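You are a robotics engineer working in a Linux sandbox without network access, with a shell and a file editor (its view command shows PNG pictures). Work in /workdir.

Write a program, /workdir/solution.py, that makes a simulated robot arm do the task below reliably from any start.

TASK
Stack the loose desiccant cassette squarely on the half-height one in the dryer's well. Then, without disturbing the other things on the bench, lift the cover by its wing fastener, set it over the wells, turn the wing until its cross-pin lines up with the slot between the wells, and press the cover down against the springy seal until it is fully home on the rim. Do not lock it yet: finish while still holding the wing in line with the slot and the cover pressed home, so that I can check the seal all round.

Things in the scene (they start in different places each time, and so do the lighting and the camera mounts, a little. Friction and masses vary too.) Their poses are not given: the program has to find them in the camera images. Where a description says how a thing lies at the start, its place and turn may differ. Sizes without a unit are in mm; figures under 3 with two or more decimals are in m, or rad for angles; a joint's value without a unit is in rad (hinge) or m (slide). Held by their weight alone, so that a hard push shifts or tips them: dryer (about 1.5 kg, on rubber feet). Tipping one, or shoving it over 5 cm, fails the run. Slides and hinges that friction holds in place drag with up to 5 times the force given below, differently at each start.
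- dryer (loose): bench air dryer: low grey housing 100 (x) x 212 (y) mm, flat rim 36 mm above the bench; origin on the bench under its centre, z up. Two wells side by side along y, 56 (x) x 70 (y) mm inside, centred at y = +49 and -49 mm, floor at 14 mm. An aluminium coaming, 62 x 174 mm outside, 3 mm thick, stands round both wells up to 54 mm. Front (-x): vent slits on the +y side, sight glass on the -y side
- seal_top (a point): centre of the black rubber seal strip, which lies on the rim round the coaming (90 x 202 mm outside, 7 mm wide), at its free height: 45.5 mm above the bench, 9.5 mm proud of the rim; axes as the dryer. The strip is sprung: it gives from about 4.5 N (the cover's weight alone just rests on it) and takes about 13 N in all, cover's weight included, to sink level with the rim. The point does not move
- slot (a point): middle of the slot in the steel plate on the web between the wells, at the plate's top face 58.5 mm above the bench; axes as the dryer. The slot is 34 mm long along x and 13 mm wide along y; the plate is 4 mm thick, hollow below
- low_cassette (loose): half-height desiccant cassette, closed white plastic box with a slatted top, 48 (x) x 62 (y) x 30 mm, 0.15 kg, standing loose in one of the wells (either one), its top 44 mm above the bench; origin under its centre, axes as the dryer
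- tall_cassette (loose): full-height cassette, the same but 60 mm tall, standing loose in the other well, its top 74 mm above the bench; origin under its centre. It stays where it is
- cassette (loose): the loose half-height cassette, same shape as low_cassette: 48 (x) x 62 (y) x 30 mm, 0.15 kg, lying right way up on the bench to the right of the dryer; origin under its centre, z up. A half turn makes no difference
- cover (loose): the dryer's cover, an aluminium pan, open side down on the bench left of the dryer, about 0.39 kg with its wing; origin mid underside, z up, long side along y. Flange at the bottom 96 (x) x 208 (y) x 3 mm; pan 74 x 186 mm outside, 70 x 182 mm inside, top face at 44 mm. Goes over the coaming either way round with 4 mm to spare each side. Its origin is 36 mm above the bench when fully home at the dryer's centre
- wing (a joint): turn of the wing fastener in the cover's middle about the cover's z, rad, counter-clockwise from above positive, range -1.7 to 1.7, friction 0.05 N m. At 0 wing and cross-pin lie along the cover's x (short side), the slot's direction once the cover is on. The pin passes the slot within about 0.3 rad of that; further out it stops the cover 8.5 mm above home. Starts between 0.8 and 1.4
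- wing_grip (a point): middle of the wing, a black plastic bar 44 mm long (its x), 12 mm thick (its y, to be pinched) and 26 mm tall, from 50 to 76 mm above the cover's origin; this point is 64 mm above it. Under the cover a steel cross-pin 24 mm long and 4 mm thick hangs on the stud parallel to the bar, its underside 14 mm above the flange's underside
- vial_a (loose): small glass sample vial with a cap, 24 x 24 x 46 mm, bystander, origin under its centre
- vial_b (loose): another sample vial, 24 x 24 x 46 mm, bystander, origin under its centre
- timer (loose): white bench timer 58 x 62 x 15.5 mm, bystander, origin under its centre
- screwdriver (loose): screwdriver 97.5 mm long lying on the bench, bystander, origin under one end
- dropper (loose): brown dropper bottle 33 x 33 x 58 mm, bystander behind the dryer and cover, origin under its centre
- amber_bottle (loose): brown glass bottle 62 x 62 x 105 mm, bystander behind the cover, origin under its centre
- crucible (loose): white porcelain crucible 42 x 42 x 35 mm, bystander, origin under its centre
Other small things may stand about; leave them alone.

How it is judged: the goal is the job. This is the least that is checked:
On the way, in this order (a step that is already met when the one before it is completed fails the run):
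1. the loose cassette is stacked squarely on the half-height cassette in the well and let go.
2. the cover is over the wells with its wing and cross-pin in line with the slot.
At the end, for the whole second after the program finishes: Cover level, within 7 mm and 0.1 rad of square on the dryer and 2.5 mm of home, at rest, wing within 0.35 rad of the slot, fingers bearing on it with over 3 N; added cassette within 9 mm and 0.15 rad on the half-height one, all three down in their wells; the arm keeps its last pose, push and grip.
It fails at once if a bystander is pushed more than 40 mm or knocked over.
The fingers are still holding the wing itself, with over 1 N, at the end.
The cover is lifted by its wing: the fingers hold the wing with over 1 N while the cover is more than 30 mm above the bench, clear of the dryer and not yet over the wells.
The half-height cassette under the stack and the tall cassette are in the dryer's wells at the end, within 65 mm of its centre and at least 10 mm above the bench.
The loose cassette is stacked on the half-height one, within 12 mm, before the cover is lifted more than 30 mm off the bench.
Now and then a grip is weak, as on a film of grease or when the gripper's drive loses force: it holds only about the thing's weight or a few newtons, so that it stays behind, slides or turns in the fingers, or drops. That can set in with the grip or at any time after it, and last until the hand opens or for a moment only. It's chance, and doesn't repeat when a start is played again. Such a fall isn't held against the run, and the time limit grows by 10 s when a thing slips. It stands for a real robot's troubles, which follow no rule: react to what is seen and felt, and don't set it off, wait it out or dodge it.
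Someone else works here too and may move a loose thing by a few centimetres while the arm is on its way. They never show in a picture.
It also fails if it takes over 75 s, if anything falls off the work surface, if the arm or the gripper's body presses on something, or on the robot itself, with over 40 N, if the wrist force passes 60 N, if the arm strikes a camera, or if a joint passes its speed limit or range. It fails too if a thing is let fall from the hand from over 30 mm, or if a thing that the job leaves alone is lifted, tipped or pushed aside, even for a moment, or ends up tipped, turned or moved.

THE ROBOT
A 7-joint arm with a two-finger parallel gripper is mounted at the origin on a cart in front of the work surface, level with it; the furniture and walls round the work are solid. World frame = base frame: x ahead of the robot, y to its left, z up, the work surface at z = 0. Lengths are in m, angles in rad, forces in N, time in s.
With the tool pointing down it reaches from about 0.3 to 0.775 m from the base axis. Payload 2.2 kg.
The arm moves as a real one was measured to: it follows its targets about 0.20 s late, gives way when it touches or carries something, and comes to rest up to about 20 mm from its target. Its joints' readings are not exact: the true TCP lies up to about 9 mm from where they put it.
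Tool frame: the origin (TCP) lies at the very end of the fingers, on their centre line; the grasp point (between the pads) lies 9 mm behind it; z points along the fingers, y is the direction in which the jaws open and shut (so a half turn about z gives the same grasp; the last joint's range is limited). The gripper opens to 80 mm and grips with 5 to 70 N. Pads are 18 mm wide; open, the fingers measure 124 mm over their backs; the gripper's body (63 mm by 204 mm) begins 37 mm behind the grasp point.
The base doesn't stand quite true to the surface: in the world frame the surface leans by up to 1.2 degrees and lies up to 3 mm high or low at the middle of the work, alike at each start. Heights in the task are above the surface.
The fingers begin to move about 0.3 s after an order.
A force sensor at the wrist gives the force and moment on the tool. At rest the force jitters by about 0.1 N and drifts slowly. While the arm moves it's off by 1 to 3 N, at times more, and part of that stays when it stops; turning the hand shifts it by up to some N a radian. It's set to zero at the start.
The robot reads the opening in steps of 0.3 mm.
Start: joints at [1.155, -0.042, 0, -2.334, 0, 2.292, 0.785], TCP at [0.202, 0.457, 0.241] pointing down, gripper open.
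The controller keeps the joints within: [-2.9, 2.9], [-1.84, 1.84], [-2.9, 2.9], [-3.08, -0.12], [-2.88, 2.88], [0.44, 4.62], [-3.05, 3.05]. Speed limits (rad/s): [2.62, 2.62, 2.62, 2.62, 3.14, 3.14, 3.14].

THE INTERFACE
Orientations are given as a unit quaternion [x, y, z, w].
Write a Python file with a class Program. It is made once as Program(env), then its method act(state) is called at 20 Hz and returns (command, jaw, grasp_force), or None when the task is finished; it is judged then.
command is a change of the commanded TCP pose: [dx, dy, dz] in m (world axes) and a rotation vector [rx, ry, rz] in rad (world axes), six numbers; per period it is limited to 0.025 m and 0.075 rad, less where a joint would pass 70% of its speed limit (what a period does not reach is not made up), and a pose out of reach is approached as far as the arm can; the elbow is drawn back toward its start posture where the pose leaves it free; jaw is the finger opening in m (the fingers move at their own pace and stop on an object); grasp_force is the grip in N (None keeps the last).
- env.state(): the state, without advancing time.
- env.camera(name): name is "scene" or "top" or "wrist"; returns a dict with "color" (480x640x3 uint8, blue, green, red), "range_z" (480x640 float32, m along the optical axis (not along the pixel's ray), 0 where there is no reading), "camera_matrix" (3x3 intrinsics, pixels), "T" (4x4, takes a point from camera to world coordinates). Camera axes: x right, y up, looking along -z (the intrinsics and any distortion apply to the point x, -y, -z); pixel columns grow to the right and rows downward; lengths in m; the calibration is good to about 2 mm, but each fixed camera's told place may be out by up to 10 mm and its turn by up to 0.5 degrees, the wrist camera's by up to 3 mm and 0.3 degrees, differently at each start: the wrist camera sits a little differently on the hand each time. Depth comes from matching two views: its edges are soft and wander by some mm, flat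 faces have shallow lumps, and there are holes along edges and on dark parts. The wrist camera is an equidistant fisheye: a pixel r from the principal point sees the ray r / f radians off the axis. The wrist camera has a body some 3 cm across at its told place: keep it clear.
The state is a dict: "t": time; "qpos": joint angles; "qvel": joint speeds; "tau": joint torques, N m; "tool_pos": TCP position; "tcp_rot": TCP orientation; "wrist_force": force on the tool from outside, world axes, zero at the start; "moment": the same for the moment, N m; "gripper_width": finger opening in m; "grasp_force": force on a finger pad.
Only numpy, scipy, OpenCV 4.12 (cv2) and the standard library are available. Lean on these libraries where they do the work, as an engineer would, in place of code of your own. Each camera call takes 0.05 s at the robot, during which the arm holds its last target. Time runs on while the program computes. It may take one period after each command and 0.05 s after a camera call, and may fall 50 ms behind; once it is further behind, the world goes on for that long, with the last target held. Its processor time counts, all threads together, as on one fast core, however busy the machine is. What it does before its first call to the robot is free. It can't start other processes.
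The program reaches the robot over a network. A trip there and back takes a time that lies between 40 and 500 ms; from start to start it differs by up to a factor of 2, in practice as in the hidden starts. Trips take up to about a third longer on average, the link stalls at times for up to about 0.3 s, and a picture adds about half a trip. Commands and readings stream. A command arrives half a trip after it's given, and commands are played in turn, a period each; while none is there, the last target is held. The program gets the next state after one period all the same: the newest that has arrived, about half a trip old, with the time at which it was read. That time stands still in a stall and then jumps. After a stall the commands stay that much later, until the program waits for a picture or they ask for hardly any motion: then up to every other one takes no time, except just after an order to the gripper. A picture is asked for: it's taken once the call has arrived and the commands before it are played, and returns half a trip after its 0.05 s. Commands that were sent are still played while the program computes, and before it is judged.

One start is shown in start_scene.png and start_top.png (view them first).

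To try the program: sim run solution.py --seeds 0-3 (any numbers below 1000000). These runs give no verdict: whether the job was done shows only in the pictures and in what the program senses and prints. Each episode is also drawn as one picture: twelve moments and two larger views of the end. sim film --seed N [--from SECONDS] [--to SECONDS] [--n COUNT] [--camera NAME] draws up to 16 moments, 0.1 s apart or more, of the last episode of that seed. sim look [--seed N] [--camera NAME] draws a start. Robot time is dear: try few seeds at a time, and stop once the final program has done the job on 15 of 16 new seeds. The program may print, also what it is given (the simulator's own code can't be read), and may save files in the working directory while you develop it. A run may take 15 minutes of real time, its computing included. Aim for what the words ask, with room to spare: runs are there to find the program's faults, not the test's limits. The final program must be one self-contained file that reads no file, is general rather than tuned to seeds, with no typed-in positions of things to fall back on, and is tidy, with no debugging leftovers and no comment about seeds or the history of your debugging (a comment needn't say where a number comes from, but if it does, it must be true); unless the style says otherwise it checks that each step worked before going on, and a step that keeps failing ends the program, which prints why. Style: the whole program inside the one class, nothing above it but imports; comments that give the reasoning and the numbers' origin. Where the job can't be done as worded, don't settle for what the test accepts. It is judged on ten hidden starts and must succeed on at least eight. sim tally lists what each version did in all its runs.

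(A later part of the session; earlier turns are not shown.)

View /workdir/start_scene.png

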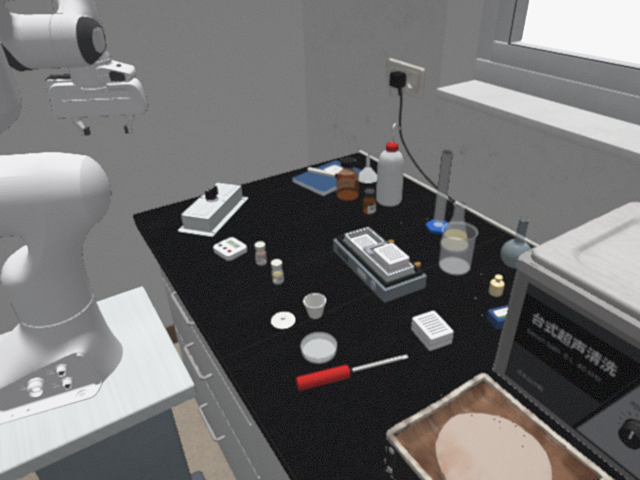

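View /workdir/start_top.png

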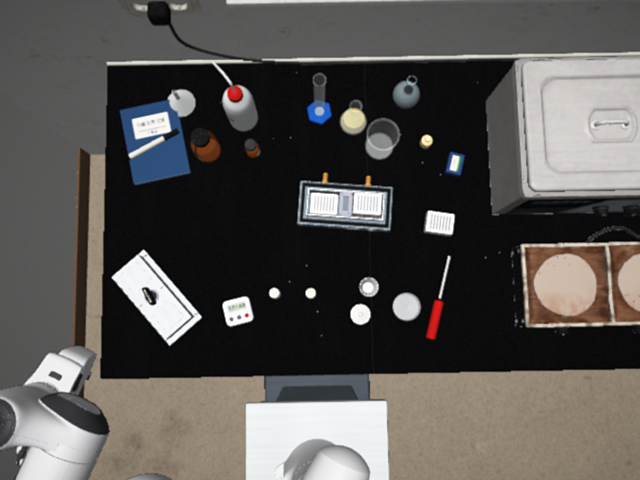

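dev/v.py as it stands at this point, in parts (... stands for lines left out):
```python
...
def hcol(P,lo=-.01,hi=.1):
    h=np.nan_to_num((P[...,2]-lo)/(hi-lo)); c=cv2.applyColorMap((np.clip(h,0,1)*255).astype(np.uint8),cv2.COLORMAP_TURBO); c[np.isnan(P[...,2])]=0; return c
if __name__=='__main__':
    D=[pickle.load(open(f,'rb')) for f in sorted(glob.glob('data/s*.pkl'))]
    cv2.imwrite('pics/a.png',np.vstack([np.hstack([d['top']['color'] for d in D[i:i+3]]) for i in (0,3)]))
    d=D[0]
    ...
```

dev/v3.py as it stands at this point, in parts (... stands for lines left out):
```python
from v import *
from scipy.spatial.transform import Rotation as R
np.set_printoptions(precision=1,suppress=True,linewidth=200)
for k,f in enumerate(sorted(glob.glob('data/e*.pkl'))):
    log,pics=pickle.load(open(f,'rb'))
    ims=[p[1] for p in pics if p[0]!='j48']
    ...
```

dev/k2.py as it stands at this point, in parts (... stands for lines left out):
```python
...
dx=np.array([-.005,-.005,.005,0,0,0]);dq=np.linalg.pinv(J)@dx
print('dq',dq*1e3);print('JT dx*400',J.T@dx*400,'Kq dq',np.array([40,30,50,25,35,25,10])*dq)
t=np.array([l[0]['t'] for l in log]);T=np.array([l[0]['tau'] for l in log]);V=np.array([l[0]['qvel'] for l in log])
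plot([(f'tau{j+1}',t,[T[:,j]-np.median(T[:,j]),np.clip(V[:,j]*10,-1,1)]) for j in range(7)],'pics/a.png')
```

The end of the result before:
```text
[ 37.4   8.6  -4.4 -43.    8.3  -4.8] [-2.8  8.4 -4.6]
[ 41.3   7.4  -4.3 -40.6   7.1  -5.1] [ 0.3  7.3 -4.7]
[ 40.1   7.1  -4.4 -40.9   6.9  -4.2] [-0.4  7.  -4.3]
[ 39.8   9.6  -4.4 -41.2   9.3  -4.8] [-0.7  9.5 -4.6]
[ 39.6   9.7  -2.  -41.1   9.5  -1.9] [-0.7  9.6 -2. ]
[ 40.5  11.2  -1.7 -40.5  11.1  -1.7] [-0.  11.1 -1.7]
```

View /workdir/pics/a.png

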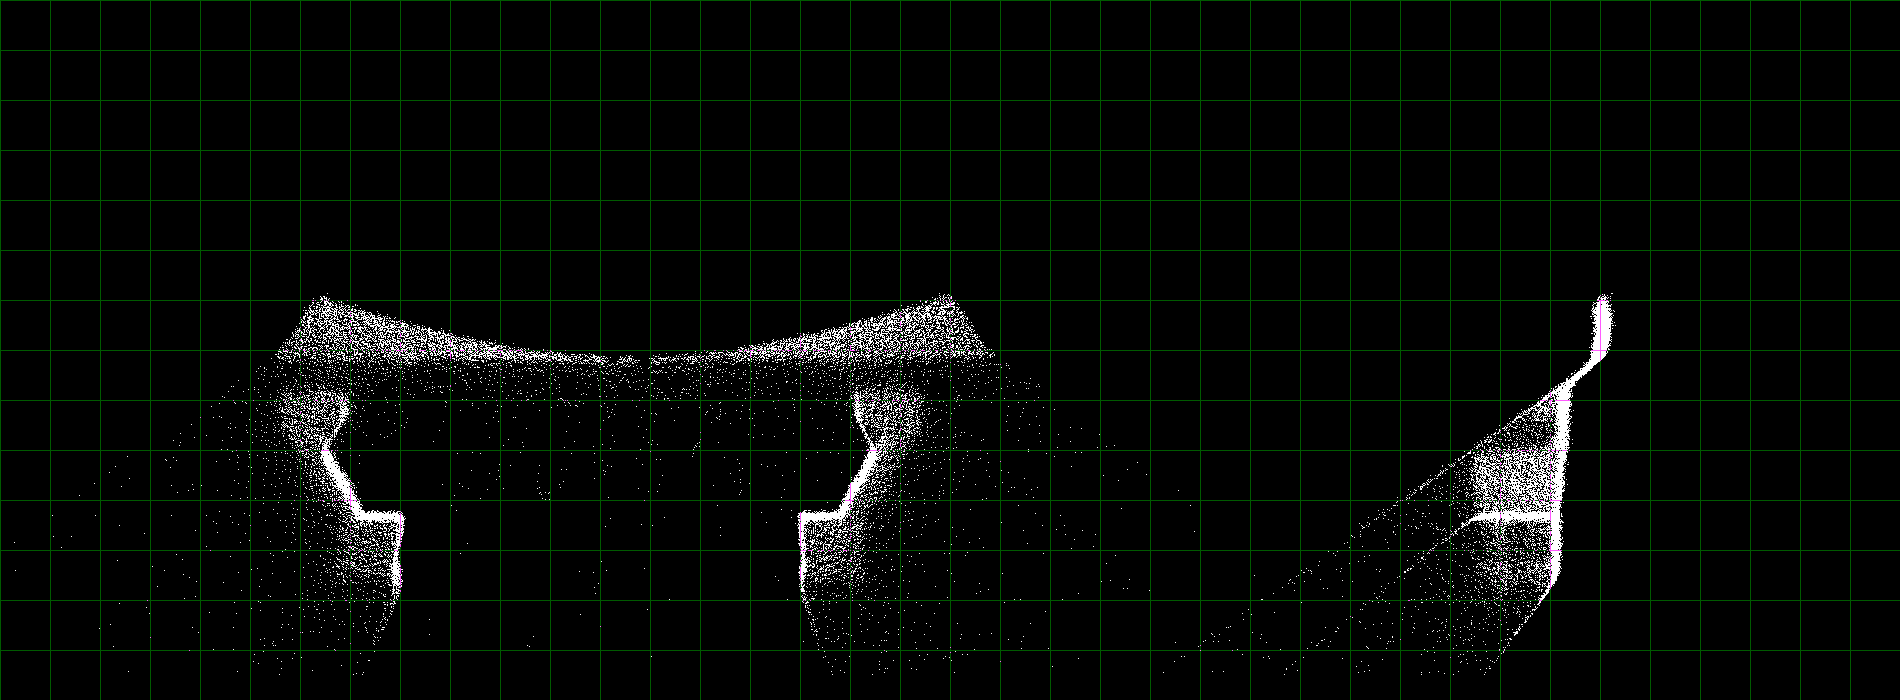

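```bash
cd /workdir; cat > solution.py <<'E'
import itertools
from types import SimpleNamespace

import cv2
import numpy as np
from scipy.spatial.transform import Rotation


class Program:
    """Stack the cassette in the dryer, fit the cover, line up its wing and hold it home.

    The top camera only says roughly where things are. Every fit is steered by the wrist
    camera, which measures the held thing and the dryer in one picture, so that the errors of
    the joint readings and of the camera's mount cancel. The job is a generator that yields
    once a control period. Poses are 4x4 matrices in the frame of the joint readings; units
    are m, rad, N and s. Sizes of things are those of the task sheet.
    """

    class Setback(Exception):
        """A step did not work; it may be tried again."""

    DT = 0.05
    TRIES = 4

    # ---- Things. Blocks are (centre x, centre y, size x, size y, top), in painting order.
    WELL_Y, STACK_Z, COAMING_Z, FULL_Z = 0.049, 0.044, 0.054, 0.074
    HOME_Z, SEAL_Z, WING_TOP = 0.036, 0.0455, 0.076
    # The pan has 4 mm of play at the ends of a coaming 87 mm in half length.
    COVER_PLAY = 0.004 / 0.087
    DRYER = [(0, 0, .100, .212, .036), (0, 0, .090, .202, .0455), (0, 0, .076, .188, .036),
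             (0, 0, .062, .174, .054), (0, .049, .056, .070, .044), (0, -.049, .056, .070, .044)]
    # face: the flat top; outline: the widest footprint; across: the width between the pads.
    # The grip forces give over ten times the weight in friction at a coefficient of 0.5.
    CASSETTE = SimpleNamespace(name="cassette", face=(.048, .062), outline=(.048, .062), top=.030,
                               weight=1.5, grip=30, blocks=[(0, 0, .048, .062, .030)])
    COVER = SimpleNamespace(name="cover", face=(.074, .186), outline=(.096, .208), top=.044,
                            weight=3.8, grip=50,
                            blocks=[(0, 0, .096, .208, .003), (0, 0, .074, .186, .044)])
    # Rectangles (size x, size y, height, side) whose edges show as steps in depth; the drop is
    # outside for side 1 and inside for side -1: housing, seal, coaming (twice) and slot.
    DRYER_EDGES = [(.100, .212, .036, 1), (.076, .188, .0455, -1), (.062, .174, .054, 1),
                   (.056, .168, .054, -1), (.034, .013, .0585, -1)]
    # The seal takes 13 N, of which the cover's weight gives 3.8 N; this leaves over 6 N to
    # spare with the force sensor 3 N off.
    PRESS = 19.0

    # ---- Arm. Modified DH rows (a, d, twist) of the Franka arm, which reproduce tool_pos from
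    # qpos. Springs, friction and sag are those of a model matched to logged free moves.
    DH = [(0, .333, 0), (0, 0, -1), (0, .316, 1), (.0825, 0, 1), (-.0825, .384, -1), (0, 0, 1),
          (.088, 0, 1)]
    TCP_REACH, SPRING_SETBACK = 0.2196, 0.127
    START_JOINTS = (1.155, -0.042, 0, -2.334, 0, 2.292, 0.785)
    JOINT_SPRING = np.diag([40., 30, 50, 25, 35, 25, 10])
    TOOL_SPRING = np.diag([490., 490, 490, 18.6, 18.6, 18.6])
    FRICTION = np.array([0.58, 1.25, 0.44, 0.83, 0.87, 0.62, 0.43])
    SAG = 4.0
    # Joint error at which the friction is all but made up for. It is wider for the joints that
    # the drifting elbow keeps sliding, as these would otherwise hunt.
    FRICTION_BAND = np.array([.003, .002, .006, .002, .012, .004, .008])

    # ---- Height map of the bench: the arm's reach in 3 mm cells.
    CELL, MAP_ORIGIN, MAP_SHAPE = 0.003, np.array([0.27, -0.66]), (210, 440)

    def __init__(self, env):
        self.env = env
        self.rays = {}
        self.command = self.kinematics(self.START_JOINTS)[0]
        self.target = self.command.copy()
        self.recent = [self.target] * 16
        self.friction_sign, self.trim = np.zeros(7), np.zeros(6)
        self.jaw, self.grip = 0.08, 30
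        self.load = 0.0          # downward force that the tool is to carry; negative to press
        self.touching = False    # in contact the position error is not to be trimmed away
        self.held = None
        self.job = self.run()
        self.read(env.state())

    def act(self, state):
        self.read(state)
        try:
            next(self.job)
        except StopIteration:
            return None
        except self.Setback as why:
            print(f"Stopped at {state['t']:.1f} s: {why}")
            return None
        return self.servo(), self.jaw, self.grip

    # ================================================================ the job

    def run(self):
        self.survey()
        yield from self.retry(self.visit_dryer)
        yield from self.retry(self.stack_cassette)
        yield from self.retry(self.fit_cover)
        print(f"Done at {self.state['t']:.1f} s: cover held home, wing in line with the slot.")

    def retry(self, step):
        for _ in range(self.TRIES):
            try:
                return (yield from step())
            except self.Setback as why:
                reason = why
                print(f"{self.state['t']:.1f} s, {step.__name__}: {why}")
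                yield from self.back_off()
        raise self.Setback(f"{step.__name__} failed {self.TRIES} times, last because {reason}")

    def visit_dryer(self):
        """Measure the dryer, on the way to the cassette, and see which well is half empty."""
        rough = self.dryer
        yield from self.travel(self.hand_over(rough @ self.shift(-.02, 0, 0), .18, self.yaw(rough)))
        view = yield from self.look()
        self.measure_dryer(view, search=True)
        tops = [self.median_height(view, self.dryer @ self.shift(0, side * self.WELL_Y, 0))
                for side in (1, -1)]
        if abs(min(tops) - self.STACK_Z) > .006 or abs(max(tops) - self.FULL_Z) > .006:
            raise self.Setback("the wells do not hold one low and one tall cassette")
        self.low_side = 1 if tops[0] < tops[1] else -1
        self.update_map(view)

    def stack_cassette(self):
        thing = self.CASSETTE
        pose, view = yield from self.locate(thing)
        if self.is_stacked(pose):
            return
        yield from self.pick(thing, pose, view)
        # Of the two half turns, take the one that suits the hand best at the well.
        turn = min((0, np.pi), key=lambda a: self.place_cost(self.seat(a), self.held.in_hand))
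        # The look is taken with the cassette 12 mm clear of the coaming.
        yield from self.travel(self.hand_for(self.seat(turn, .022)))
        view = yield from self.look()
        self.measure_held(view)
        self.measure_dryer(view)
        yield from self.insert(self.seat(turn, .015), self.seat(turn))
        yield from self.let_go()
        yield from self.move(self.shift(0, 0, .06) @ self.target)
        pose, _ = yield from self.locate(thing, (yield from self.look()))
        if not self.is_stacked(pose):
            raise self.Setback("the cassette does not sit squarely on the low one")

    def fit_cover(self):
        thing = self.COVER
        pose, view = yield from self.locate(thing)
        # After a slip the cover may already lie over the coaming; then it need not be lifted.
        seated = self.is_over_wells(pose, self.SEAL_Z + .002)
        yield from self.pick(thing, pose, view, lift=not seated)
        half = 0 if (self.dryer[:3, 0] @ pose[:3, 0]) > 0 else np.pi

        def cover_at(z, x=0.0):
            return self.dryer @ self.shift(x, 0, z) @ self.turn(half)

        # The cover hangs 2 mm above the seal, 6.5 mm down the coaming, while the wing turns.
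        hang = self.SEAL_Z + .002
        if not seated:
            # Straight overhead the cover would hide the dryer; 55 mm short of there the camera
            # sees past it.
            side = np.sign(self.dryer[:3, 0] @ (cover_at(0) @ np.linalg.inv(self.held.in_hand))[:3, 0])
            yield from self.travel(self.hand_for(cover_at(self.FULL_Z + .016, -.055 * side)))
            view = yield from self.look()
            self.measure_held(view)
            self.measure_dryer(view)
            yield from self.move(self.hand_for(cover_at(self.FULL_Z + .012)), speed=.15)
            yield from self.move(self.hand_for(cover_at(self.FULL_Z + .005)), speed=.05)
            yield from self.insert(cover_at(self.COAMING_Z + .006), cover_at(hang), overrun=0)
        yield from self.turn_wing(cover_at(hang))
        yield from self.press_home(cover_at(self.HOME_Z))

    def turn_wing(self, cover):
        """Turn the hand about the stud until the wing lies along the dryer's x.

        The wing's friction first drags the cover round against the coaming, so the hand turns
        on by that play and comes back, which leaves the cover square as well.
        """
        start = self.hand_for(cover)
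        wing = self.wrap(self.yaw(np.linalg.inv(cover) @ start), middle=.3)
        extra = self.COVER_PLAY * np.sign(wing) if abs(wing) > .1 else 0
        self.touching = True
        for angle in (wing + extra, wing):
            yield from self.move(cover @ self.turn(-angle) @ np.linalg.inv(cover) @ start, spin=.9)
            yield from self.settle(.004, .02)
        self.held.in_hand = np.linalg.inv(self.target) @ cover
        self.measure_held((yield from self.look()))
        if not self.is_over_wells(self.held.pose, self.COAMING_Z - .002):
            raise self.Setback("the cover left the coaming as the wing turned")
        self.check_wing()

    def press_home(self, home):
        """Sink the cover onto the rim, bring the push to PRESS and check by eye."""
        cover = self.target @ self.held.in_hand
        sink = (cover[:3, 3] - home[:3, 3]) @ home[:3, 2] + .001
        start, unloaded = self.target, self.state["wrist_force"][2] + self.held.thing.weight
        for part in np.linspace(0, 1, 24):
            self.target = self.shift(*(-sink * part * home[:3, 2])) @ start
            self.load = -self.PRESS * part
            yield from self.tick()
        for count in range(30):
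            if count > 10:
                short = self.PRESS - (self.state["wrist_force"][2] - unloaded)
                self.load -= self.DT * np.clip(short, -5, 5)
            yield from self.tick()
        view = yield from self.look()
        self.measure_held(view)
        cover = self.held.pose
        gap = (np.linalg.inv(view.bench) @ cover)[2, 3] - self.HOME_Z
        push = self.state["wrist_force"][2] - unloaded
        print(f"Cover {gap * 1e3:.1f} mm above home, pressed with {push:.1f} N.")
        if gap > .0018 or push < 12 or not self.is_over_wells(cover, self.SEAL_Z):
            raise self.Setback("the cover did not go home")
        self.check_wing()
        yield from self.tick()

    def check_wing(self):
        """The wing lies flat between the pads, so the hand's turn is the wing's."""
        askew = self.wrap(self.yaw(np.linalg.inv(self.dryer) @ self.tool))
        if abs(askew) > .1:
            raise self.Setback(f"the wing is {askew:.2f} rad off the slot")

    def seat(self, turn, above=0.0):
        """Pose of the loose cassette on the low one, in the middle of the well."""
        return (self.dryer @ self.shift(0, self.low_side * self.WELL_Y, self.STACK_Z + above)
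                @ self.turn(turn))

    def is_stacked(self, pose):
        off = np.linalg.inv(self.seat(0)) @ pose
        return (np.abs(off[:2, 3]).max() < .005 and abs(off[2, 3]) < .0025
                and self.tilt(off) < .06 and abs(self.wrap(self.yaw(off))) < .1)

    def is_over_wells(self, pose, below):
        off = np.linalg.inv(self.dryer) @ pose
        return (np.abs(off[:2, 3]).max() < .0065 and .03 < off[2, 3] < below
                and self.tilt(off) < .05 and abs(self.wrap(self.yaw(off))) < .08)

    # ================================================================ handling

    def locate(self, thing, view=None):
        """Find a thing with the wrist camera, from higher up if it is not where it was."""
        for height in (0, .1, .18):
            if view is None:
                guess = self.places[thing.name]
                if thing is self.COVER:
                    # The wing starts at 0.8 to 1.4 rad.
                    yaw, low = self.wrap(self.yaw(guess), self.yaw(self.dryer)) + 1.1, .18
                else:
                    yaw, low = self.yaw(self.choose_grasp(thing, guess, rough=True)[0]), .13
                yield from self.travel(self.hand_over(guess, low + height, yaw))
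                view = yield from self.look()
            pose = self.find_face(view, thing)
            if pose is not None:
                self.places[thing.name] = pose
                self.update_map(view, thing)
                return pose, view
            view = None
        raise self.Setback(f"the {thing.name} is not to be seen lying right way up")

    def pick(self, thing, pose, view, lift=True):
        """Grip a thing, after a last look from close by as someone may have moved it."""
        for _ in range(3):
            grasp, width = self.choose_grasp(thing, pose, view)
            self.jaw = min(.08, width + .02)
            # 45 mm up, the fingertips are over 20 mm above either thing's highest point.
            yield from self.travel(self.shift(0, 0, .045) @ grasp)
            view = yield from self.look()
            seen = self.track_face(view, thing, pose)
            if seen is not None and np.linalg.norm((seen - pose)[:3, 3]) < .005:
                grasp, pose = seen @ np.linalg.inv(pose) @ grasp, seen
                break
            pose, view = yield from self.locate(thing)
        else:
            raise self.Setback(f"the {thing.name} keeps moving")
        self.places[thing.name] = pose
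        yield from self.move(self.shift(0, 0, .025) @ grasp, speed=.08)
        yield from self.settle(.002, .02)
        yield from self.move(grasp, speed=.06)
        yield from self.settle(.002, .02)
        if np.linalg.norm((self.tool - grasp)[:3, 3]) > .005:
            raise self.Setback(f"the fingers did not get down round the {thing.name}")

        self.jaw, self.grip, self.touching = 0.0, thing.grip, True
        yield from self.wait(lambda: self.state["grasp_force"] > .7 * thing.grip, 2.0)
        yield from self.wait(lambda: False, .15)
        if abs(self.state["gripper_width"] - width) > .004:
            raise self.Setback(f"the fingers did not close squarely on the {thing.name}")
        self.held = SimpleNamespace(thing=thing, pose=pose, width=self.state["gripper_width"],
                                    in_hand=np.linalg.inv(self.tool) @ pose)
        self.load = thing.weight
        if lift:
            # A short trial lift shows a weak grip while a fall is still harmless.
            yield from self.move(self.shift(0, 0, .02) @ grasp, speed=.07)
            self.touching = False
            self.measure_held((yield from self.look()))

    def insert(self, above, seat, overrun=.002):
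        """Line the held thing up just over a 4 mm fit, then lower it in."""
        yield from self.move(self.hand_for(above), speed=.06)
        yield from self.settle(.0012, .012, 2.0)
        yield from self.move(self.hand_for(seat @ self.shift(0, 0, -overrun)), speed=.035)
        self.touching = True

        def short():
            return (np.linalg.inv(seat) @ self.tool @ self.held.in_hand)[2, 3]

        yield from self.wait(lambda: short() < .001, 1.0)
        if short() > .004:
            raise self.Setback(f"the {self.held.thing.name} caught {short() * 1e3:.0f} mm short")

    def let_go(self):
        """Open just enough to free the thing: there is little room beside the wells."""
        width = self.state["gripper_width"]
        if self.held is not None:
            self.places[self.held.thing.name] = self.tool @ self.held.in_hand
            width = self.held.width
        self.held, self.load, self.target = None, 0.0, self.tool
        self.jaw = min(.08, width + .014)
        yield from self.wait(lambda: self.state["gripper_width"] > self.jaw - .003, 1.5)
        self.touching = False

    def back_off(self):
        """After a setback set down what is still in the hand, open and rise clear."""
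        held, self.held = self.held, None
        self.target, self.touching = self.tool, True
        if held is not None and self.state["gripper_width"] > held.width - .004:
            self.load = held.thing.weight
            pose = self.tool @ held.in_hand
            drop = -self.overlap(self.underside(held.thing), pose, 0)
            yield from self.move(self.shift(0, 0, -max(drop, 0)) @ self.target, speed=.1, guard=False)
            yield from self.settle(.003, .05, .6)
        if self.jaw == 0:
            self.held = held
            yield from self.let_go()
        self.load, self.touching = 0.0, False
        yield from self.move(self.shift(0, 0, .05) @ self.target, guard=False)

    def hand_for(self, pose):
        return pose @ np.linalg.inv(self.held.in_hand)

    def hand_over(self, pose, height, yaw):
        return self.shift(*pose[:2, 3], pose[2, 3] * 0 + self.bench_z(pose) + height) @ self.down(yaw)

    # ================================================================ planning

    def choose_grasp(self, thing, pose, view=None, rough=False):
        """The least awkward grasp that keeps the hand clear: (hand pose, width gripped).

        The hand may lean about the jaws' axis, which leaves the pads flat on the thing.
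        """
        if thing is self.COVER:
            # Tips 56 mm up: the pads lie on the wing alone, 6 mm above its hub. The second
            # option would put the camera on the near side of the dryer.
            wing = self.wing_angle(view, pose)
            far = self.wrap(self.yaw(pose), self.yaw(self.dryer)) - self.yaw(pose)
            options = [(far + wing + flip, .012, z, 0, lean, 3 * flip + 100 * (z - .056))
                       for flip in (0, np.pi) for z in (.056, .062) for lean in (0, .25, -.25)]
        else:
            # In the well the tips must stay above the coaming (10 mm up the cassette) or, when
            # gripping lengthwise, above the slot plate (14.5 mm).
            options = [(yaw + flip, width, z + .009 * np.sin(abs(lean)), along, lean,
                        cost + 60 * abs(along))
                       for yaw, width, z, cost in ((np.pi / 2, .048, .015, 0), (0, .062, .0185, 1.2))
                       for flip in (0, np.pi) for along in (0, .01, -.01)
                       for lean in (0, .25, -.25, .5, -.5)]
        ranked = []
        for yaw, width, z, along, lean, cost in options:
            grasp = (pose @ self.turn(yaw) @ self.shift(along, 0, z) @ self.down(0)
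                     @ self.turn(lean, "y"))
            cost += 4 * abs(lean) + self.twist_cost(grasp)
            if not rough:
                cost += .6 * abs(self.wrap(self.yaw(grasp) - self.yaw(self.tool), period=2 * np.pi))
            ranked.append((cost, len(ranked), grasp, width))
        best = (np.inf, None, None)
        for cost, _, grasp, width in sorted(ranked):
            if cost >= best[0]:
                break
            cost += self.crowding(grasp, min(.08, width + .02))
            if thing is self.CASSETTE and cost < best[0]:
                in_hand = np.linalg.inv(grasp) @ pose
                cost += min(self.place_cost(self.seat(a), in_hand, grasp) for a in (0, np.pi))
            if cost < best[0]:
                best = (cost, grasp, width)
        if best[0] > 50 and not rough:
            raise self.Setback(f"there is no room to grip the {thing.name}")
        return best[1:]

    def place_cost(self, seat, in_hand, start=None):
        """Cost of the hand's pose at the well: the turn to get there, and what it comes near."""
        hand = seat @ np.linalg.inv(in_hand)
        swing = abs(self.heading(hand) - self.heading(self.target if start is None else start))
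        return .3 * swing + self.twist_cost(hand) + self.crowding(hand, None)

    def twist_cost(self, hand):
        """The last joint ends at 3.05 rad; keep 0.35 rad from that."""
        twist = abs(self.twist(hand))
        return 100 if twist > 2.7 else .15 * twist

    def crowding(self, hand, jaw):
        """Cost of coming near the height map: none with 15 mm to spare, prohibitive under 3."""
        points = self.hand_points(jaw)
        for margin, cost in ((.003, 100), (.006, 6), (.009, 3), (.015, 1)):
            if self.overlap(points, hand, margin) > -min(margin, .006):
                return cost
        return 0

    def hand_points(self, jaw):
        """Points on the undersides of the hand's parts, in the tool frame."""
        if ("hand", jaw) not in self.rays:
            # Body, wrist above it, camera; then each finger's 12 mm tip and its 22 mm root.
            parts = [(0, 0, .063, .204, -.046), (0, 0, .063, .204, -.075), (0, 0, .063, .204, -.105),
                     (0, 0, .11, .11, -.13), (0, 0, .11, .11, -.19), (.084, .006, .04, .04, -.072)]
            for side in (1, -1) if jaw else ():
                parts += [(0, side * (jaw / 2 + .006), .018, .012, 0),
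                          (0, side * (jaw / 2 + .011), .022, .022, -.018)]
            self.rays["hand", jaw] = np.vstack([self.sheet(*part) for part in parts])
        return self.rays["hand", jaw]

    def underside(self, thing):
        return self.sheet(0, 0, *thing.outline, 0)

    @staticmethod
    def sheet(x, y, size_x, size_y, z):
        axes = [np.linspace(-s / 2, s / 2, int(s / .006) + 2) for s in (size_x, size_y)]
        return np.array([(x + a, y + b, z) for a, b in itertools.product(*axes)])

    def overlap(self, points, pose, margin):
        """How far the points must rise to clear all that stands within the margin of them."""
        if margin not in self.grown:
            size = 2 * round(margin / self.CELL) + 1
            self.grown[margin] = cv2.dilate(
                self.heights, cv2.getStructuringElement(cv2.MORPH_ELLIPSE, (size, size)))
        points = self.apply(pose, points)
        cell = np.clip(self.cells(points), 0, np.array(self.MAP_SHAPE) - 1)
        floor = points[:, :2] @ self.plane[:2] + self.plane[2]
        return (self.grown[margin][cell[:, 0], cell[:, 1]] + floor - points[:, 2]).max()

    def travel(self, goal):
        """Go to a pose, first rising only as far as what stands in the way demands."""
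        points = self.hand_points(.08)
        if self.held is not None:
            points = np.vstack([points, self.apply(self.held.in_hand, self.underside(self.held.thing))])
        start = self.target
        path = self.path(start, goal)
        poses = [path(u) for u in np.linspace(0, 1, 6 + int(np.linalg.norm((goal - start)[:2, 3]) / .02))]
        # 12 mm of headroom over whatever is within 12 mm; the ends have been planned already.
        lifts = np.array([self.overlap(points, pose, .012) + .012 for pose in poses])
        if lifts[1:].max() > .003:
            level = max(pose[2, 3] + lift for pose, lift in zip(poses, lifts) if lift > 0)
            ends = [self.shift(0, 0, max(level - pose[2, 3], 0)) @ pose for pose in (start, goal)]
            yield from self.move(ends[0], speed=.2)
            yield from self.move(ends[1])
        yield from self.move(goal)

    # ================================================================ motion

    def path(self, start, goal):
        """Straight path whose turn goes the way that the last joint's range allows."""
        yaw = self.heading(start), self.heading(goal)
        first, last = (Rotation.from_matrix((self.turn(-a) @ pose)[:3, :3])
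                       for a, pose in zip(yaw, (start, goal)))
        lean = (last * first.inv()).as_rotvec()

        def at(u):
            pose = start + u * (goal - start)
            pose[:3, :3] = (Rotation.from_rotvec([0, 0, yaw[0] + u * (yaw[1] - yaw[0])])
                            * Rotation.from_rotvec(u * lean) * first).as_matrix()
            return pose
        return at

    def move(self, goal, speed=.4, spin=1.2, guard=True):
        """Smooth move at peak rates that stay under those at which commands get cut short."""
        start, path = self.target, self.path(self.target, goal)
        distance = np.linalg.norm((goal - start)[:3, 3])
        swing = max(abs(self.heading(goal) - self.heading(start)),
                    2 * self.tilt(np.linalg.inv(start) @ goal),
                    .75 * abs(self.twist(goal) - self.twist(start)))
        # The cubic ramp peaks at 1.5 times its mean rate; the root term allows 1 m/s2.
        time = max(1.5 * distance / speed, 1.5 * swing / spin, np.sqrt(6 * distance))
        for u in np.linspace(0, 1, int(time / self.DT) + 2)[1:]:
            self.target = path(u * u * (3 - 2 * u))
            # 20 N is far beyond anything carried and half of what the arm may press with.
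            if guard and np.linalg.norm(self.state["wrist_force"]) > 20:
                raise self.Setback("the hand ran into something")
            yield from self.tick()

    def settle(self, distance, angle, limit=1.2):
        """Wait until the arm has stayed at its target for three periods, or time is up."""
        near = []

        def there():
            error = self.error(self.target, self.tool)
            near.append(np.linalg.norm(error[:2]) < distance and abs(error[2]) < 2 * distance
                        and np.linalg.norm(error[3:]) < angle)
            return sum(near[-3:]) == 3
        yield from self.wait(there, limit)

    def wait(self, done, limit):
        for _ in range(round(limit / self.DT)):
            if done():
                return
            yield from self.tick()

    def tick(self):
        """One control period; what is held must still be between the fingers."""
        if self.held is not None and self.jaw == 0:
            if abs(self.state["gripper_width"] - self.held.width) > .003:
                raise self.Setback(f"the {self.held.thing.name} slipped in the fingers")
        yield

    def read(self, state):
        self.state = state
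        self.tool = self.shift(*state["tool_pos"])
        self.tool[:3, :3] = Rotation.from_quat(state["tcp_rot"]).as_matrix()

    def servo(self):
        """Step of the commanded pose that makes the arm itself follow the target.

        The arm is a soft spring with dry friction in its joints, which leaves it up to 10 mm
        off. The command leads the target by the stretch that carries the load and, joint by
        joint, the friction. As that is no more than the friction itself, a late reading cannot
        make it overshoot. A slow integral takes up what is left.
        """
        _, jacobian = self.kinematics(self.state["qpos"])
        at_spring = jacobian.copy()
        at_spring[:3] += np.cross(jacobian[3:].T, -self.SPRING_SETBACK * self.tool[:3, 2]).T
        stiffness = self.JOINT_SPRING + at_spring.T @ self.TOOL_SPRING @ at_spring
        error = self.error(self.target, self.tool)
        wanted = np.tanh(np.linalg.pinv(jacobian) @ error / self.FRICTION_BAND)
        self.friction_sign += .5 * (wanted - self.friction_sign)
        torque = .95 * self.FRICTION * self.friction_sign + jacobian[2] * (self.load + self.SAG)

        # Trim only where the target has stood still for longer than the arm and link lag.
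        self.recent = self.recent[1:] + [self.target]
        moved = self.error(self.target, self.recent[0])
        if not self.touching and np.linalg.norm(moved[:2]) < .002 and np.linalg.norm(moved[3:]) < .01:
            limit = np.array([.004, .004, .004 * (abs(moved[2]) < .001), .015, .015, .015])
            self.trim += .8 * self.DT * np.clip(error, -limit, limit)

        lead = jacobian @ np.linalg.solve(stiffness, torque) + self.trim
        step = self.error(self.displace(self.target, lead), self.command)
        step /= max(1, np.linalg.norm(step[:3]) / .024, np.linalg.norm(step[3:]) / .072)
        self.command = self.displace(self.command, step)
        return step

    def kinematics(self, joints):
        """TCP pose and Jacobian."""
        frame, axes, origins = np.eye(4), [], []
        for (a, d, twist), angle in zip(self.DH, joints):
            frame = frame @ self.turn(twist * np.pi / 2, "x") @ self.shift(a, 0, d) @ self.turn(angle)
            axes.append(frame[:3, 2])
            origins.append(frame[:3, 3])
        tool = frame @ self.shift(0, 0, self.TCP_REACH) @ self.turn(-np.pi / 4)
        return tool, np.hstack([np.cross(axes, tool[:3, 3] - np.array(origins)), axes]).T

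    # ================================================================ pictures

    def picture(self, name):
        """A picture with its world points; `sure` leaves out holes and the smear at depth steps."""
        shot = self.env.camera(name)
        matrix, depth = shot["camera_matrix"], shot["range_z"]
        if name not in self.rays:
            row, column = np.indices(depth.shape)
            x, y = (column - matrix[0, 2]) / matrix[0, 0], (row - matrix[1, 2]) / matrix[1, 1]
            radius = np.hypot(x, y) + 1e-9
            gain = np.tan(radius) / radius if name == "wrist" else 1
            self.rays[name] = np.dstack([x * gain, -y * gain, -np.ones_like(x)]).astype(np.float32)
        camera = shot["T"] @ self.mount_error if name == "wrist" else shot["T"]
        points = cv2.transform(self.rays[name] * depth[..., None], camera[:3])
        kernel = np.ones((3, 3), np.uint8)
        spread = cv2.dilate(depth, kernel) - cv2.erode(np.where(depth > 0, depth, 9), kernel)
        return SimpleNamespace(camera=camera, matrix=matrix, points=points, seen=depth > 0,
                               sure=(depth > 0) & (spread < .035 * depth),
                               grey=cv2.cvtColor(shot["color"], cv2.COLOR_BGR2GRAY))

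    def look(self):
        """Wrist picture from an arm all but at rest, with the bench's plane fitted to it."""
        yield from self.wait(lambda: False, .15)
        yield from self.settle(.012, .08, .6)
        view = self.picture("wrist")
        view.tool = view.camera @ np.linalg.inv(self.mount)
        local = cv2.transform(view.points, np.linalg.inv(view.tool)[:3])
        hand = (np.abs(local[..., 0]) < .035) & (np.abs(local[..., 1]) < .11) & (local[..., 2] < -.03)
        half = self.state["gripper_width"] / 2
        fingers = ((np.abs(local[..., 0]) < .02) & (local[..., 2] < .006)
                   & (np.abs(np.abs(local[..., 1]) - half - .011) < .014))
        view.sure &= ~(hand | fingers)
        self.fit_bench(view, 4, .3)
        return view

    def survey(self):
        """Calibrate the wrist camera, then find the three things from the top camera."""
        self.calibrate()
        view = self.picture("top")
        self.plane = np.zeros(3)
        self.fit_bench(view, 3, 2)
        heights, _, known = self.rasterise(view, 1)
        # Holes lie on the dark bench and along edges: a median fills them and evens the noise.
        self.heights = cv2.medianBlur(heights, 5)
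        whole = (slice(0, self.MAP_SHAPE[0]), slice(0, self.MAP_SHAPE[1]))
        # The bench is nearly black, cover and cassette nearly white.
        white = np.clip(self.rasterise(view, 1, view.grey)[0] / 150, 0, 1)
        self.places = {}
        self.dryer = self.match(heights, known, self.dryer_blocks(), whole, np.arange(-.7, .71, .1))
        for thing, side in ((self.COVER, 1), (self.CASSETTE, -1)):
            split = self.cells(self.dryer[None, :3, 3])[0, 1]
            half = (whole[0], slice(split, None) if side > 0 else slice(0, split))
            self.places[thing.name] = self.match(heights, known, thing.blocks, half,
                                                 np.arange(0, np.pi, .13), white)
        # Depth from the top camera is lumpy by 3.5 mm; what is under 10 mm high is bench.
        self.heights[self.heights < .01] = 0
        for thing in (self.COVER, self.CASSETTE):
            self.erase(thing, .012)

    def calibrate(self):
        """Find the wrist camera's true place on the hand from how it sees the finger pads.

        The pads are 18 mm square and end at the TCP: their near side lies at x = 9 mm, their
        inner faces at equal distances along y and their upper ledge at z = -18 mm.
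        """
        self.mount_error = np.eye(4)
        view = self.picture("wrist")
        x, y, z = self.apply(np.linalg.inv(self.tool), view.points[view.seen]).T
        out = np.abs(y) - self.state["gripper_width"] / 2
        pads = (z > -.014) & (z < -.005) & (np.abs(x) < .02) & (np.abs(out) < .015)
        inner = pads & (np.abs(x) < .004) & (out < .005)
        ledge = (np.abs(x) < .005) & (np.abs(out - .004) < .003) & (np.abs(z + .018) < .005)
        offset = np.array([np.percentile(x[pads], 75) - .009,
                           (np.median(y[inner & (y > 0)]) + np.median(y[inner & (y < 0)])) / 2,
                           np.median(z[ledge]) + .018])
        told = np.linalg.inv(self.tool) @ view.camera
        self.mount = self.shift(*-np.clip(offset, -.004, .004)) @ told
        self.mount_error = np.linalg.inv(told) @ self.mount

    def fit_bench(self, view, stride, reach):
        """The bench is the dark level on which most points lie."""
        pick = np.s_[::stride, ::stride]
        points = view.points[pick][view.sure[pick] & (view.grey[pick] < 70)]
        height = points[:, 2] - points[:, :2] @ self.plane[:2] - self.plane[2]
        points = points[(np.abs(height) < .03) & self.on_map(points)
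                        & (np.linalg.norm(points[:, :2] - view.camera[:2, 3], axis=1) < reach)]
        if len(points) < 300:
            raise self.Setback("the bench is not to be seen")
        self.plane = self.fit_plane(points, self.plane[:2])
        view.bench = self.on_plane(self.plane, 0, 0, 0)

    @staticmethod
    def fit_plane(points, slope):
        """Trimmed least squares for z = a x + b y + c, starting from a guessed slope."""
        basis = np.column_stack([points[:, :2], np.ones(len(points))]).astype(float)
        off = points[:, 2] - points[:, :2] @ slope
        off -= np.median(off)
        for _ in range(5):
            keep = np.abs(off) <= 3 * np.median(np.abs(off))
            plane = np.linalg.lstsq(basis[keep], points[keep, 2], rcond=None)[0]
            off = points[:, 2] - basis @ plane
        return plane

    def rasterise(self, view, stride, values=None):
        """Per map cell the highest and lowest height above the bench, and whether it was seen."""
        pick = np.s_[::stride, ::stride]
        points = view.points[pick][view.sure[pick]]
        values = (points[:, 2] - points[:, :2] @ self.plane[:2] - self.plane[2]
                  if values is None else values[pick][view.sure[pick]])
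        inside = self.on_map(points)
        index = np.ravel_multi_index(self.cells(points[inside]).T, self.MAP_SHAPE)
        high, low = (np.full(self.MAP_SHAPE, v, np.float32) for v in (-1, 1))
        np.maximum.at(high.ravel(), index, values[inside].astype(np.float32))
        np.minimum.at(low.ravel(), index, values[inside].astype(np.float32))
        return np.maximum(high, 0), low, high > -1

    def update_map(self, view, thing=None):
        """Level patches replace what the map held; a wall, whose top may be out of view, adds."""
        high, low, known = self.rasterise(view, 1)
        level = known & (high - low < .006)
        self.heights = np.where(level, high, np.maximum(self.heights, high))
        if thing is not None:
            self.erase(thing, .004)
        self.grown = {}

    def erase(self, thing, margin):
        """Take a thing that is to be moved out of the map, down to the level it stands on."""
        pose = self.places[thing.name]
        mask = np.zeros(self.MAP_SHAPE, np.uint8)
        corners = self.apply(pose, self.corners(0, 0, *(np.array(thing.outline) + 2 * margin)))
        cv2.fillConvexPoly(mask, self.cells(corners)[:, ::-1], 1)
        base = max(pose[2, 3] - self.bench_z(pose), 0)
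        self.heights[mask > 0] = np.minimum(self.heights[mask > 0], base)
        self.grown = {}

    # ================================================================ finding things

    def dryer_blocks(self):
        """Either well may be full, so both are drawn half way."""
        return self.DRYER + [(0, y, .048, .062, .059) for y in (self.WELL_Y, -self.WELL_Y)]

    def match(self, heights, known, blocks, window, yaws, white=None):
        """Pose on the bench at which the blocks best match the height map, by least squares."""
        top = max(block[4] for block in blocks)
        layers = [np.minimum(heights[window], top + .015) / top]
        layers += [] if white is None else [white[window] * .5]
        weight = known[window].astype(np.float32)
        radius = int(np.hypot(*blocks[0][2:4]) / 2 / self.CELL) + 5
        image = cv2.copyMakeBorder(
            np.dstack([weight * sum(a * a for a in layers), weight] + [weight * a for a in layers]),
            *[radius] * 4, cv2.BORDER_CONSTANT, value=0)
        best = (np.inf, None, None)
        for yaw in yaws:
            mask, model = (np.zeros((2 * radius + 1,) * 2, np.float32) for _ in range(2))
            rim = (0, 0, blocks[0][2] + .02, blocks[0][3] + .02, top)
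            for canvas, block in [(mask, rim)] + [(model, block) for block in blocks]:
                corners = self.apply(self.turn(yaw), self.corners(*block[:4]))[:, 1::-1]
                cv2.fillConvexPoly(canvas, np.round((corners / self.CELL + radius) * 16).astype(np.int32),
                                   block[4] / top, shift=4)
            wanted = [model, (model > 0) * np.float32(.5)][:len(layers)]
            # An unseen cell counts as a small mismatch, so that a blind spot does not win.
            template = np.dstack([mask, mask * (sum(a * a for a in wanted) - .12)]
                                 + [-2 * a for a in wanted])
            cost, _, (column, row), _ = cv2.minMaxLoc(cv2.matchTemplate(image, template, cv2.TM_CCORR))
            if cost < best[0]:
                best = (cost, (row + window[0].start, column + window[1].start), yaw)
        return self.on_plane(self.plane, *(self.MAP_ORIGIN + (np.array(best[1]) + .5) * self.CELL), best[2])

    def measure_dryer(self, view, search=False):
        """Fit the dryer's edges from where it was last seen, or else from a search round there."""
        for search in (True,) if search else (False, True):
            pose = self.on_plane(self.plane, *self.dryer[:2, 3], self.yaw(self.dryer))
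            if search:
                heights, _, known = self.rasterise(view, 1)
                # Whatever is held hangs above the full wells' height.
                known &= heights < self.FULL_Z + .004
                window = tuple(slice(max(c - 60, 0), c + 60) for c in self.cells(pose[None, :3, 3])[0])
                pose = self.match(heights, known, self.dryer_blocks(), window,
                                  self.yaw(pose) + np.arange(-.3, .31, .04))
            pose = self.fit_edges(view, pose, self.DRYER_EDGES, .004)
            if pose is not None:
                self.dryer = pose
                return
        raise self.Setback("the dryer's edges are not to be made out")

    def median_height(self, view, pose):
        local = self.apply(np.linalg.inv(pose), view.points[::2, ::2][view.sure[::2, ::2]])
        inside = np.abs(local[:, :2]).max(axis=1) < .015
        return np.median(local[inside, 2]) if inside.any() else np.nan

    def faces(self, view):
        """Flat, bright, upward patches of the picture: (plane, points)."""
        points = view.points[::2, ::2]
        sure = view.sure[::2, ::2].astype(np.float32)
        smooth = cv2.blur(points * sure[..., None], (3, 3)) / (cv2.blur(sure, (3, 3))[..., None] + 1e-6)
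        normal = np.cross(cv2.Sobel(smooth, -1, 1, 0, ksize=5), cv2.Sobel(smooth, -1, 0, 1, ksize=5))
        # Up to 0.65 rad of slope, so that a thing that fell onto an edge is found too.
        upward = np.abs(normal[..., 2]) > .8 * np.linalg.norm(normal, axis=2)
        bright = cv2.blur(view.grey, (5, 5))[::2, ::2] > 70
        mask = cv2.morphologyEx((upward & bright & (sure > 0)).astype(np.uint8), cv2.MORPH_CLOSE,
                                np.ones((2, 2), np.uint8))
        mask = cv2.morphologyEx(mask, cv2.MORPH_OPEN, np.ones((5, 5), np.uint8))
        count, labels, stats, _ = cv2.connectedComponentsWithStats(mask, connectivity=4)
        for label in range(1, count):
            if stats[label, cv2.CC_STAT_AREA] > 300:
                patch = points[(labels == label) & (sure > 0)]
                plane = self.fit_plane(patch[::1 + len(patch) // 3000], np.zeros(2))
                yield plane, patch[np.abs(patch[:, 2] - patch[:, :2] @ plane[:2] - plane[2]) < .002]

    def find_face(self, view, thing):
        """Pose of the thing whose top face has the right size and is nearest to its last place."""
        found = []
        for plane, patch in self.faces(view):
            frame = self.on_plane(plane, 0, 0, 0)
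            centre, size, angle = cv2.minAreaRect(
                self.apply(np.linalg.inv(frame), patch)[:, :2].astype(np.float32))
            # The patch stops up to 4 mm short of each edge.
            if np.abs(np.sort(size) - thing.face + .004).max() > .007:
                continue
            pose = (frame @ self.shift(*centre, -thing.top)
                    @ self.turn(np.radians(angle) + np.pi / 2 * (size[0] > size[1])))
            in_dryer = (np.linalg.inv(self.dryer) @ pose)[:3, 3]
            # The timer is too low to be it, and the wells' own cassettes are not meant.
            own = any(np.linalg.norm(in_dryer - (0, side * self.low_side * self.WELL_Y, z)) < .012
                      for side, z in ((1, .014), (-1, self.STACK_Z)))
            if pose[2, 3] - self.bench_z(pose) > -.005 and not own:
                found.append(self.fit_edges(view, pose, [(*thing.face, thing.top, 1)], .0025))
        last = self.places[thing.name]
        return min((pose for pose in found if pose is not None), default=None,
                   key=lambda pose: np.linalg.norm((pose - last)[:2, 3]))

    def track_face(self, view, thing, pose):
        """Refit a thing that is about where expected; its face may be partly out of view."""
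        local = self.apply(np.linalg.inv(pose), view.points[::3, ::3][view.sure[::3, ::3]])
        local = local[(np.abs(local[:, :2]) < np.array(thing.face) / 2 - .004).all(axis=1)
                      & (np.abs(local[:, 2] - thing.top) < .02)]
        if len(local) < 150:
            return None
        face = self.on_plane(self.fit_plane(local, np.zeros(2)), 0, 0, 0)
        return self.fit_edges(view, pose @ face @ self.shift(0, 0, -thing.top),
                              [(*thing.face, thing.top, 1)], .0025)

    def measure_held(self, view):
        """See how the thing sits in the hand; a slide or a tip there means a weak grip."""
        held = self.held
        pose = self.track_face(view, held.thing, view.tool @ held.in_hand)
        if pose is None:
            raise self.Setback(f"the {held.thing.name} is no longer seen in the hand")
        in_hand = np.linalg.inv(view.tool) @ pose
        slid = np.linalg.inv(held.in_hand) @ in_hand
        held.pose, held.in_hand = pose, in_hand
        if slid[2, 3] < -.003 or self.tilt(slid) > .1:
            raise self.Setback(f"the {held.thing.name} slides in the fingers")

    def wing_angle(self, view, cover):
        """The wing's turn on the cover, from the long axis of its top 6 mm."""
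        local = self.apply(np.linalg.inv(cover), view.points[view.sure])
        bar = local[(np.hypot(local[:, 0], local[:, 1]) < .026)
                    & (np.abs(local[:, 2] - self.WING_TOP) < .004), :2]
        if len(bar) < 60:
            raise self.Setback("the wing is not to be seen")
        axis = np.linalg.eigh(np.cov(bar.T))[1][:, 1]
        return self.wrap(np.arctan2(axis[1], axis[0]), middle=.3)

    def fit_edges(self, view, pose, rectangles, drop):
        """Refine x, y and yaw of a pose on steps in the wrist camera's depth; None if they don't fit.

        Across each edge the picture is read along a line at the edge's height, up to where the
        surface has fallen by `drop`. A wall that faces the camera falls that far only a little
        way out, which is allowed for. Hidden stretches show no such step and are left out.
        """
        spots, normals = [], []
        for size_x, size_y, z, side in rectangles:
            for axis, sign in itertools.product((0, 1), (1, -1)):
                half = np.array([size_x, size_y]) / 2
                # Corners are rounded, so stay 4 mm from them.
                for along in np.arange(.004 - half[1 - axis], half[1 - axis] - .004, .002):
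                    spots.append((sign * half[0], along, z) if axis == 0 else (along, sign * half[1], z))
                    normals.append(np.eye(3)[axis] * sign * side)
        spots, normals = np.array(spots), np.array(normals)
        basis = np.column_stack([normals[:, :2], np.cross(spots, normals)[:, 2] / .05])
        level = cv2.transform(view.points, np.linalg.inv(pose)[2:3])
        level[~view.seen] = np.nan
        for reach, scale in ((.008, .003), (.005, .0015), (.003, .001)):
            across = np.arange(-reach, reach, .00025)
            lines = self.apply(pose, spots[:, None] + across[:, None] * normals[:, None])
            height = cv2.remap(level, self.project(view, lines), None, cv2.INTER_NEAREST,
                               borderValue=np.nan) - spots[:, 2:]
            top, low = np.abs(height) < drop, height < -drop
            # The step nearest the expected place; up to 2 mm of holes may lie in it.
            index = np.arange(len(across))
            last_top = np.maximum.accumulate(np.where(top, index, -99), axis=1)
            last_low = np.maximum.accumulate(np.where(low, index, -99), axis=1)
            step = low[:, 1:] & (last_top > last_low)[:, :-1] & ((index - last_top)[:, 1:] <= 8)
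            sight = self.apply(np.linalg.inv(pose), view.camera[:3, 3]) - spots
            slant = np.maximum((sight * normals).sum(axis=1) / sight[:, 2], 0)
            where = (index + last_top)[:, 1:] / 2 * .00025 - reach - (drop * slant)[:, None]
            offset = np.where(step, where, 1)
            offset = offset[np.arange(len(spots)), np.abs(offset).argmin(axis=1)]
            valid = offset < 1
            change = np.zeros(3)
            for _ in range(5):
                weight = valid / (1 + ((offset - basis @ change) / scale) ** 2)
                normal_matrix = basis.T @ (weight[:, None] * basis)
                change = np.linalg.solve(normal_matrix + .1 * np.eye(3), basis.T @ (weight * offset))
            pose = pose @ self.shift(*change[:2], 0) @ self.turn(change[2] / .05)
        # Every direction must be fixed by over 10 mm of edge, and most edges in view must fit.
        in_view = (top | low).any(axis=1) & ~(height > drop).any(axis=1)
        self.quality = (np.linalg.eigvalsh(normal_matrix)[0], weight.sum() / max(in_view.sum(), 1))
        if self.quality[0] < 5 or self.quality[1] < .35:
            return None
        return pose

    def project(self, view, points):
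        """Pixels of world points in the equidistant fisheye."""
        x, y, z = np.moveaxis(self.apply(np.linalg.inv(view.camera), points), -1, 0)
        radius = np.hypot(x, y) + 1e-9
        gain = np.arctan2(radius, -z) / radius
        matrix = view.matrix
        return np.stack([matrix[0, 2] + matrix[0, 0] * gain * x,
                         matrix[1, 2] - matrix[1, 1] * gain * y], axis=-1).astype(np.float32)

    # ================================================================ geometry

    @staticmethod
    def shift(x, y, z):
        pose = np.eye(4)
        pose[:3, 3] = x, y, z
        return pose

    @staticmethod
    def turn(angle, axis="z"):
        pose = np.eye(4)
        pose[:3, :3] = Rotation.from_rotvec(angle * np.eye(3)["xyz".index(axis)]).as_matrix()
        return pose

    def down(self, yaw):
        return self.turn(yaw) @ self.turn(np.pi, "x")

    def on_plane(self, plane, x, y, yaw):
        """Pose standing on the plane z = a x + b y + c."""
        pose = self.shift(x, y, plane @ (x, y, 1))
        pose[:3, :3] = Rotation.align_vectors([-plane[0], -plane[1], 1], [0, 0, 1])[0].as_matrix()
        return pose @ self.turn(yaw)

    def bench_z(self, pose):
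        return self.plane @ (*pose[:2, 3], 1)

    @staticmethod
    def apply(pose, points):
        return points @ pose[:3, :3].T + pose[:3, 3]

    @staticmethod
    def error(goal, pose):
        """Shift and rotation vector, in world axes, that take a pose to the goal."""
        return np.r_[goal[:3, 3] - pose[:3, 3],
                     Rotation.from_matrix(goal[:3, :3] @ pose[:3, :3].T).as_rotvec()]

    @staticmethod
    def displace(pose, step):
        moved = pose.copy()
        moved[:3, 3] += step[:3]
        moved[:3, :3] = Rotation.from_rotvec(step[3:]).as_matrix() @ pose[:3, :3]
        return moved

    @staticmethod
    def yaw(pose):
        return np.arctan2(pose[1, 0], pose[0, 0])

    @staticmethod
    def tilt(pose):
        return np.arccos(np.clip(pose[2, 2], -1, 1))

    @staticmethod
    def wrap(angle, middle=0.0, period=np.pi):
        return (angle - middle + period / 2) % period - period / 2 + middle

    def heading(self, hand):
        """The hand's yaw, counted round from where the last joint is at zero."""
        return self.wrap(self.yaw(hand), np.arctan2(hand[1, 3], hand[0, 3]) + np.pi / 4, 2 * np.pi)

    def twist(self, hand):
        """About the last joint's angle for a hand that points down."""
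        return np.arctan2(hand[1, 3], hand[0, 3]) + np.pi / 4 - self.heading(hand)

    @staticmethod
    def corners(x, y, size_x, size_y):
        return np.array([(x + a * size_x / 2, y + b * size_y / 2, 0)
                         for a, b in ((1, 1), (1, -1), (-1, -1), (-1, 1))])

    def cells(self, points):
        return np.floor((points[:, :2] - self.MAP_ORIGIN) / self.CELL).astype(np.int32)

    def on_map(self, points):
        cell = self.cells(points)
        return ((cell >= 0) & (cell < self.MAP_SHAPE)).all(axis=1)
E
cat > dev/off.py <<'E'
import sys,pickle,glob,time;sys.path.insert(0,'/workdir')
import numpy as np,cv2
from solution import Program as Pr
np.set_printoptions(precision=1,suppress=True,linewidth=200)
cv2.setNumThreads(1)
class Env:
    def __init__(s,d): s.d=d
    def state(s): return s.d['state']
    def camera(s,n): return s.d[n]
def xyz(p): return np.r_[p[:3,3]*1e3,Pr.yaw(p)*1e3]
def draw(p,img,view,pose,rects,col=(0,0,255),S=2):
    for sx,sy,z,_ in rects:
        c=p.corners(0,0,sx,sy)+[0,0,z];pts=np.vstack([np.linspace(c[i],c[(i+1)%4],25) for i in range(4)])
        for u in p.project(view,p.apply(pose,pts)): cv2.circle(img,tuple(np.round((u+.5)*S-.5).astype(int).tolist()),1,col,-1)
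def look(p,im,st):
    p.env.d['wrist']=im;p.read(st);g=p.look()
    try:
        while 1: next(g)
    except StopIteration as e: return e.value
if __name__=='__main__':
    PS=[];ims=[]
    for f in sorted(glob.glob('data/s*.pkl')):
        d=pickle.load(open(f,'rb'));p=Pr(Env(d));t=time.process_time();p.survey();PS.append(p)
        print('%.2f'%(time.process_time()-t),xyz(p.dryer),xyz(p.places['cover']),xyz(p.places['cassette']),p.mount[:3,3]*1e3)
    out=[]
    for f,k in zip(sorted(glob.glob('data/e*.pkl')),(1,2)):
        log,pics=pickle.load(open(f,'rb'));p=PS[k];p.low_side=-1;p.mount=p.mount@np.linalg.inv(p.mount_error);p.mount_error=np.eye(4)
        for tag,im,st in pics:
            if tag=='j48': continue
            t=time.process_time();v=look(p,im,st);t1=time.process_time();img=cv2.resize(im['color'],None,fx=2,fy=2,interpolation=cv2.INTER_CUBIC)
            if tag=='dryer':
                p.measure_dryer(v,True);pose=p.dryer;draw(p,img,v,pose,p.DRYER_EDGES);ex=''
            else:
                th=p.COVER if tag=='cover' else p.CASSETTE;pose=p.find_face(v,th)
                if pose is None: print('none',tag);pose=p.track_face(v,th,last)
                draw(p,img,v,pose,[(*th.face,th.top,1)]);ex=''
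                if tag=='cover': w=p.wing_angle(v,pose);ex=w;draw(p,img,v,pose@p.turn(w),[(.044,.012,.076,1)])
            last=pose;print(tag,xyz(pose),np.round(p.quality,2).tolist(),ex,'%.3f %.3f'%(t1-t,time.process_time()-t1));out.append(img[:,250:1050])
    cv2.imwrite('pics/a.png',np.vstack([np.hstack([out[i] for i in r]) for r in ((1,2,3),(5,8,11))]))
E
OMP_NUM_THREADS=1 python3 dev/off.py
```

```text
0.87 [481.5  43.5  -4.8 200. ] [589.5 349.5  -8.9 130. ] [ 502.5 -337.5   -0.7 1300. ] [ 84.3   8.8 -91.5]
0.75 [ 628.5  -46.5    3.3 -300. ] [502.5 349.5  -2.2 259.9] [ 640.5 -652.5   13.  1560. ] [ 85.4   5.5 -91.9]
0.75 [ 562.5  -64.5    7.5 -200. ] [ 568.5  262.5    2.6 2730. ] [ 529.5 -280.5   10.8 3120. ] [ 85.7   6.4 -92.5]
0.72 [ 595.5 -160.5    8.9   -0.1] [ 469.5  286.5   -0.7 2210.1] [ 466.5 -340.5   14.4  649.9] [ 83.3   6.6 -91.2]
0.72 [ 562.5 -112.5   -7.  -200. ] [ 598.5  136.5  -11.3 2600. ] [ 463.5 -385.5   -1.9 1690.1] [ 83.1   6.6 -94.6]
0.73 [ 589.5  -55.5   -1.1 -100. ] [517.5 280.5  -6.6  -0. ] [ 895.5 -373.5    3.3 1430. ] [ 81.6   5.9 -94. ]
cover [496.2 349.4   3.6 235.3] [26.86, 0.42] 0.885428362801868 0.009 0.040
cover [496.7 350.7   3.8 247.9] [31.15, 0.52] 0.8638690288582851 0.010 0.031
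dryer [ 621.6  -46.5    9.2 -222.9] [134.35, 0.92]  0.008 0.111
dryer [ 622.   -50.4    9.3 -224. ] [47.77, 1.03]  0.008 0.113
none cas
Traceback (most recent call last):
  File "/workdir/dev/off.py", line 36, in <module>
    draw(p,img,v,pose,[(*th.face,th.top,1)]);ex=''
    ~~~~^^^^^^^^^^^^^^^^^^^^^^^^^^^^^^^^^^^^
  File "/workdir/dev/off.py", line 14, in draw
    for u in p.project(view,p.apply(pose,pts)): cv2.circle(img,tuple(np.round((u+.5)*S-.5).astype(int).tolist()),1,col,-1)
                            ~~~~~~~^^^^^^^^^^
  File "/workdir/solution.py", line 901, in apply
    return points @ pose[:3, :3].T + pose[:3, 3]
                    ~~~~^^^^^^^^
TypeError: 'NoneType' object is not subscriptable
```

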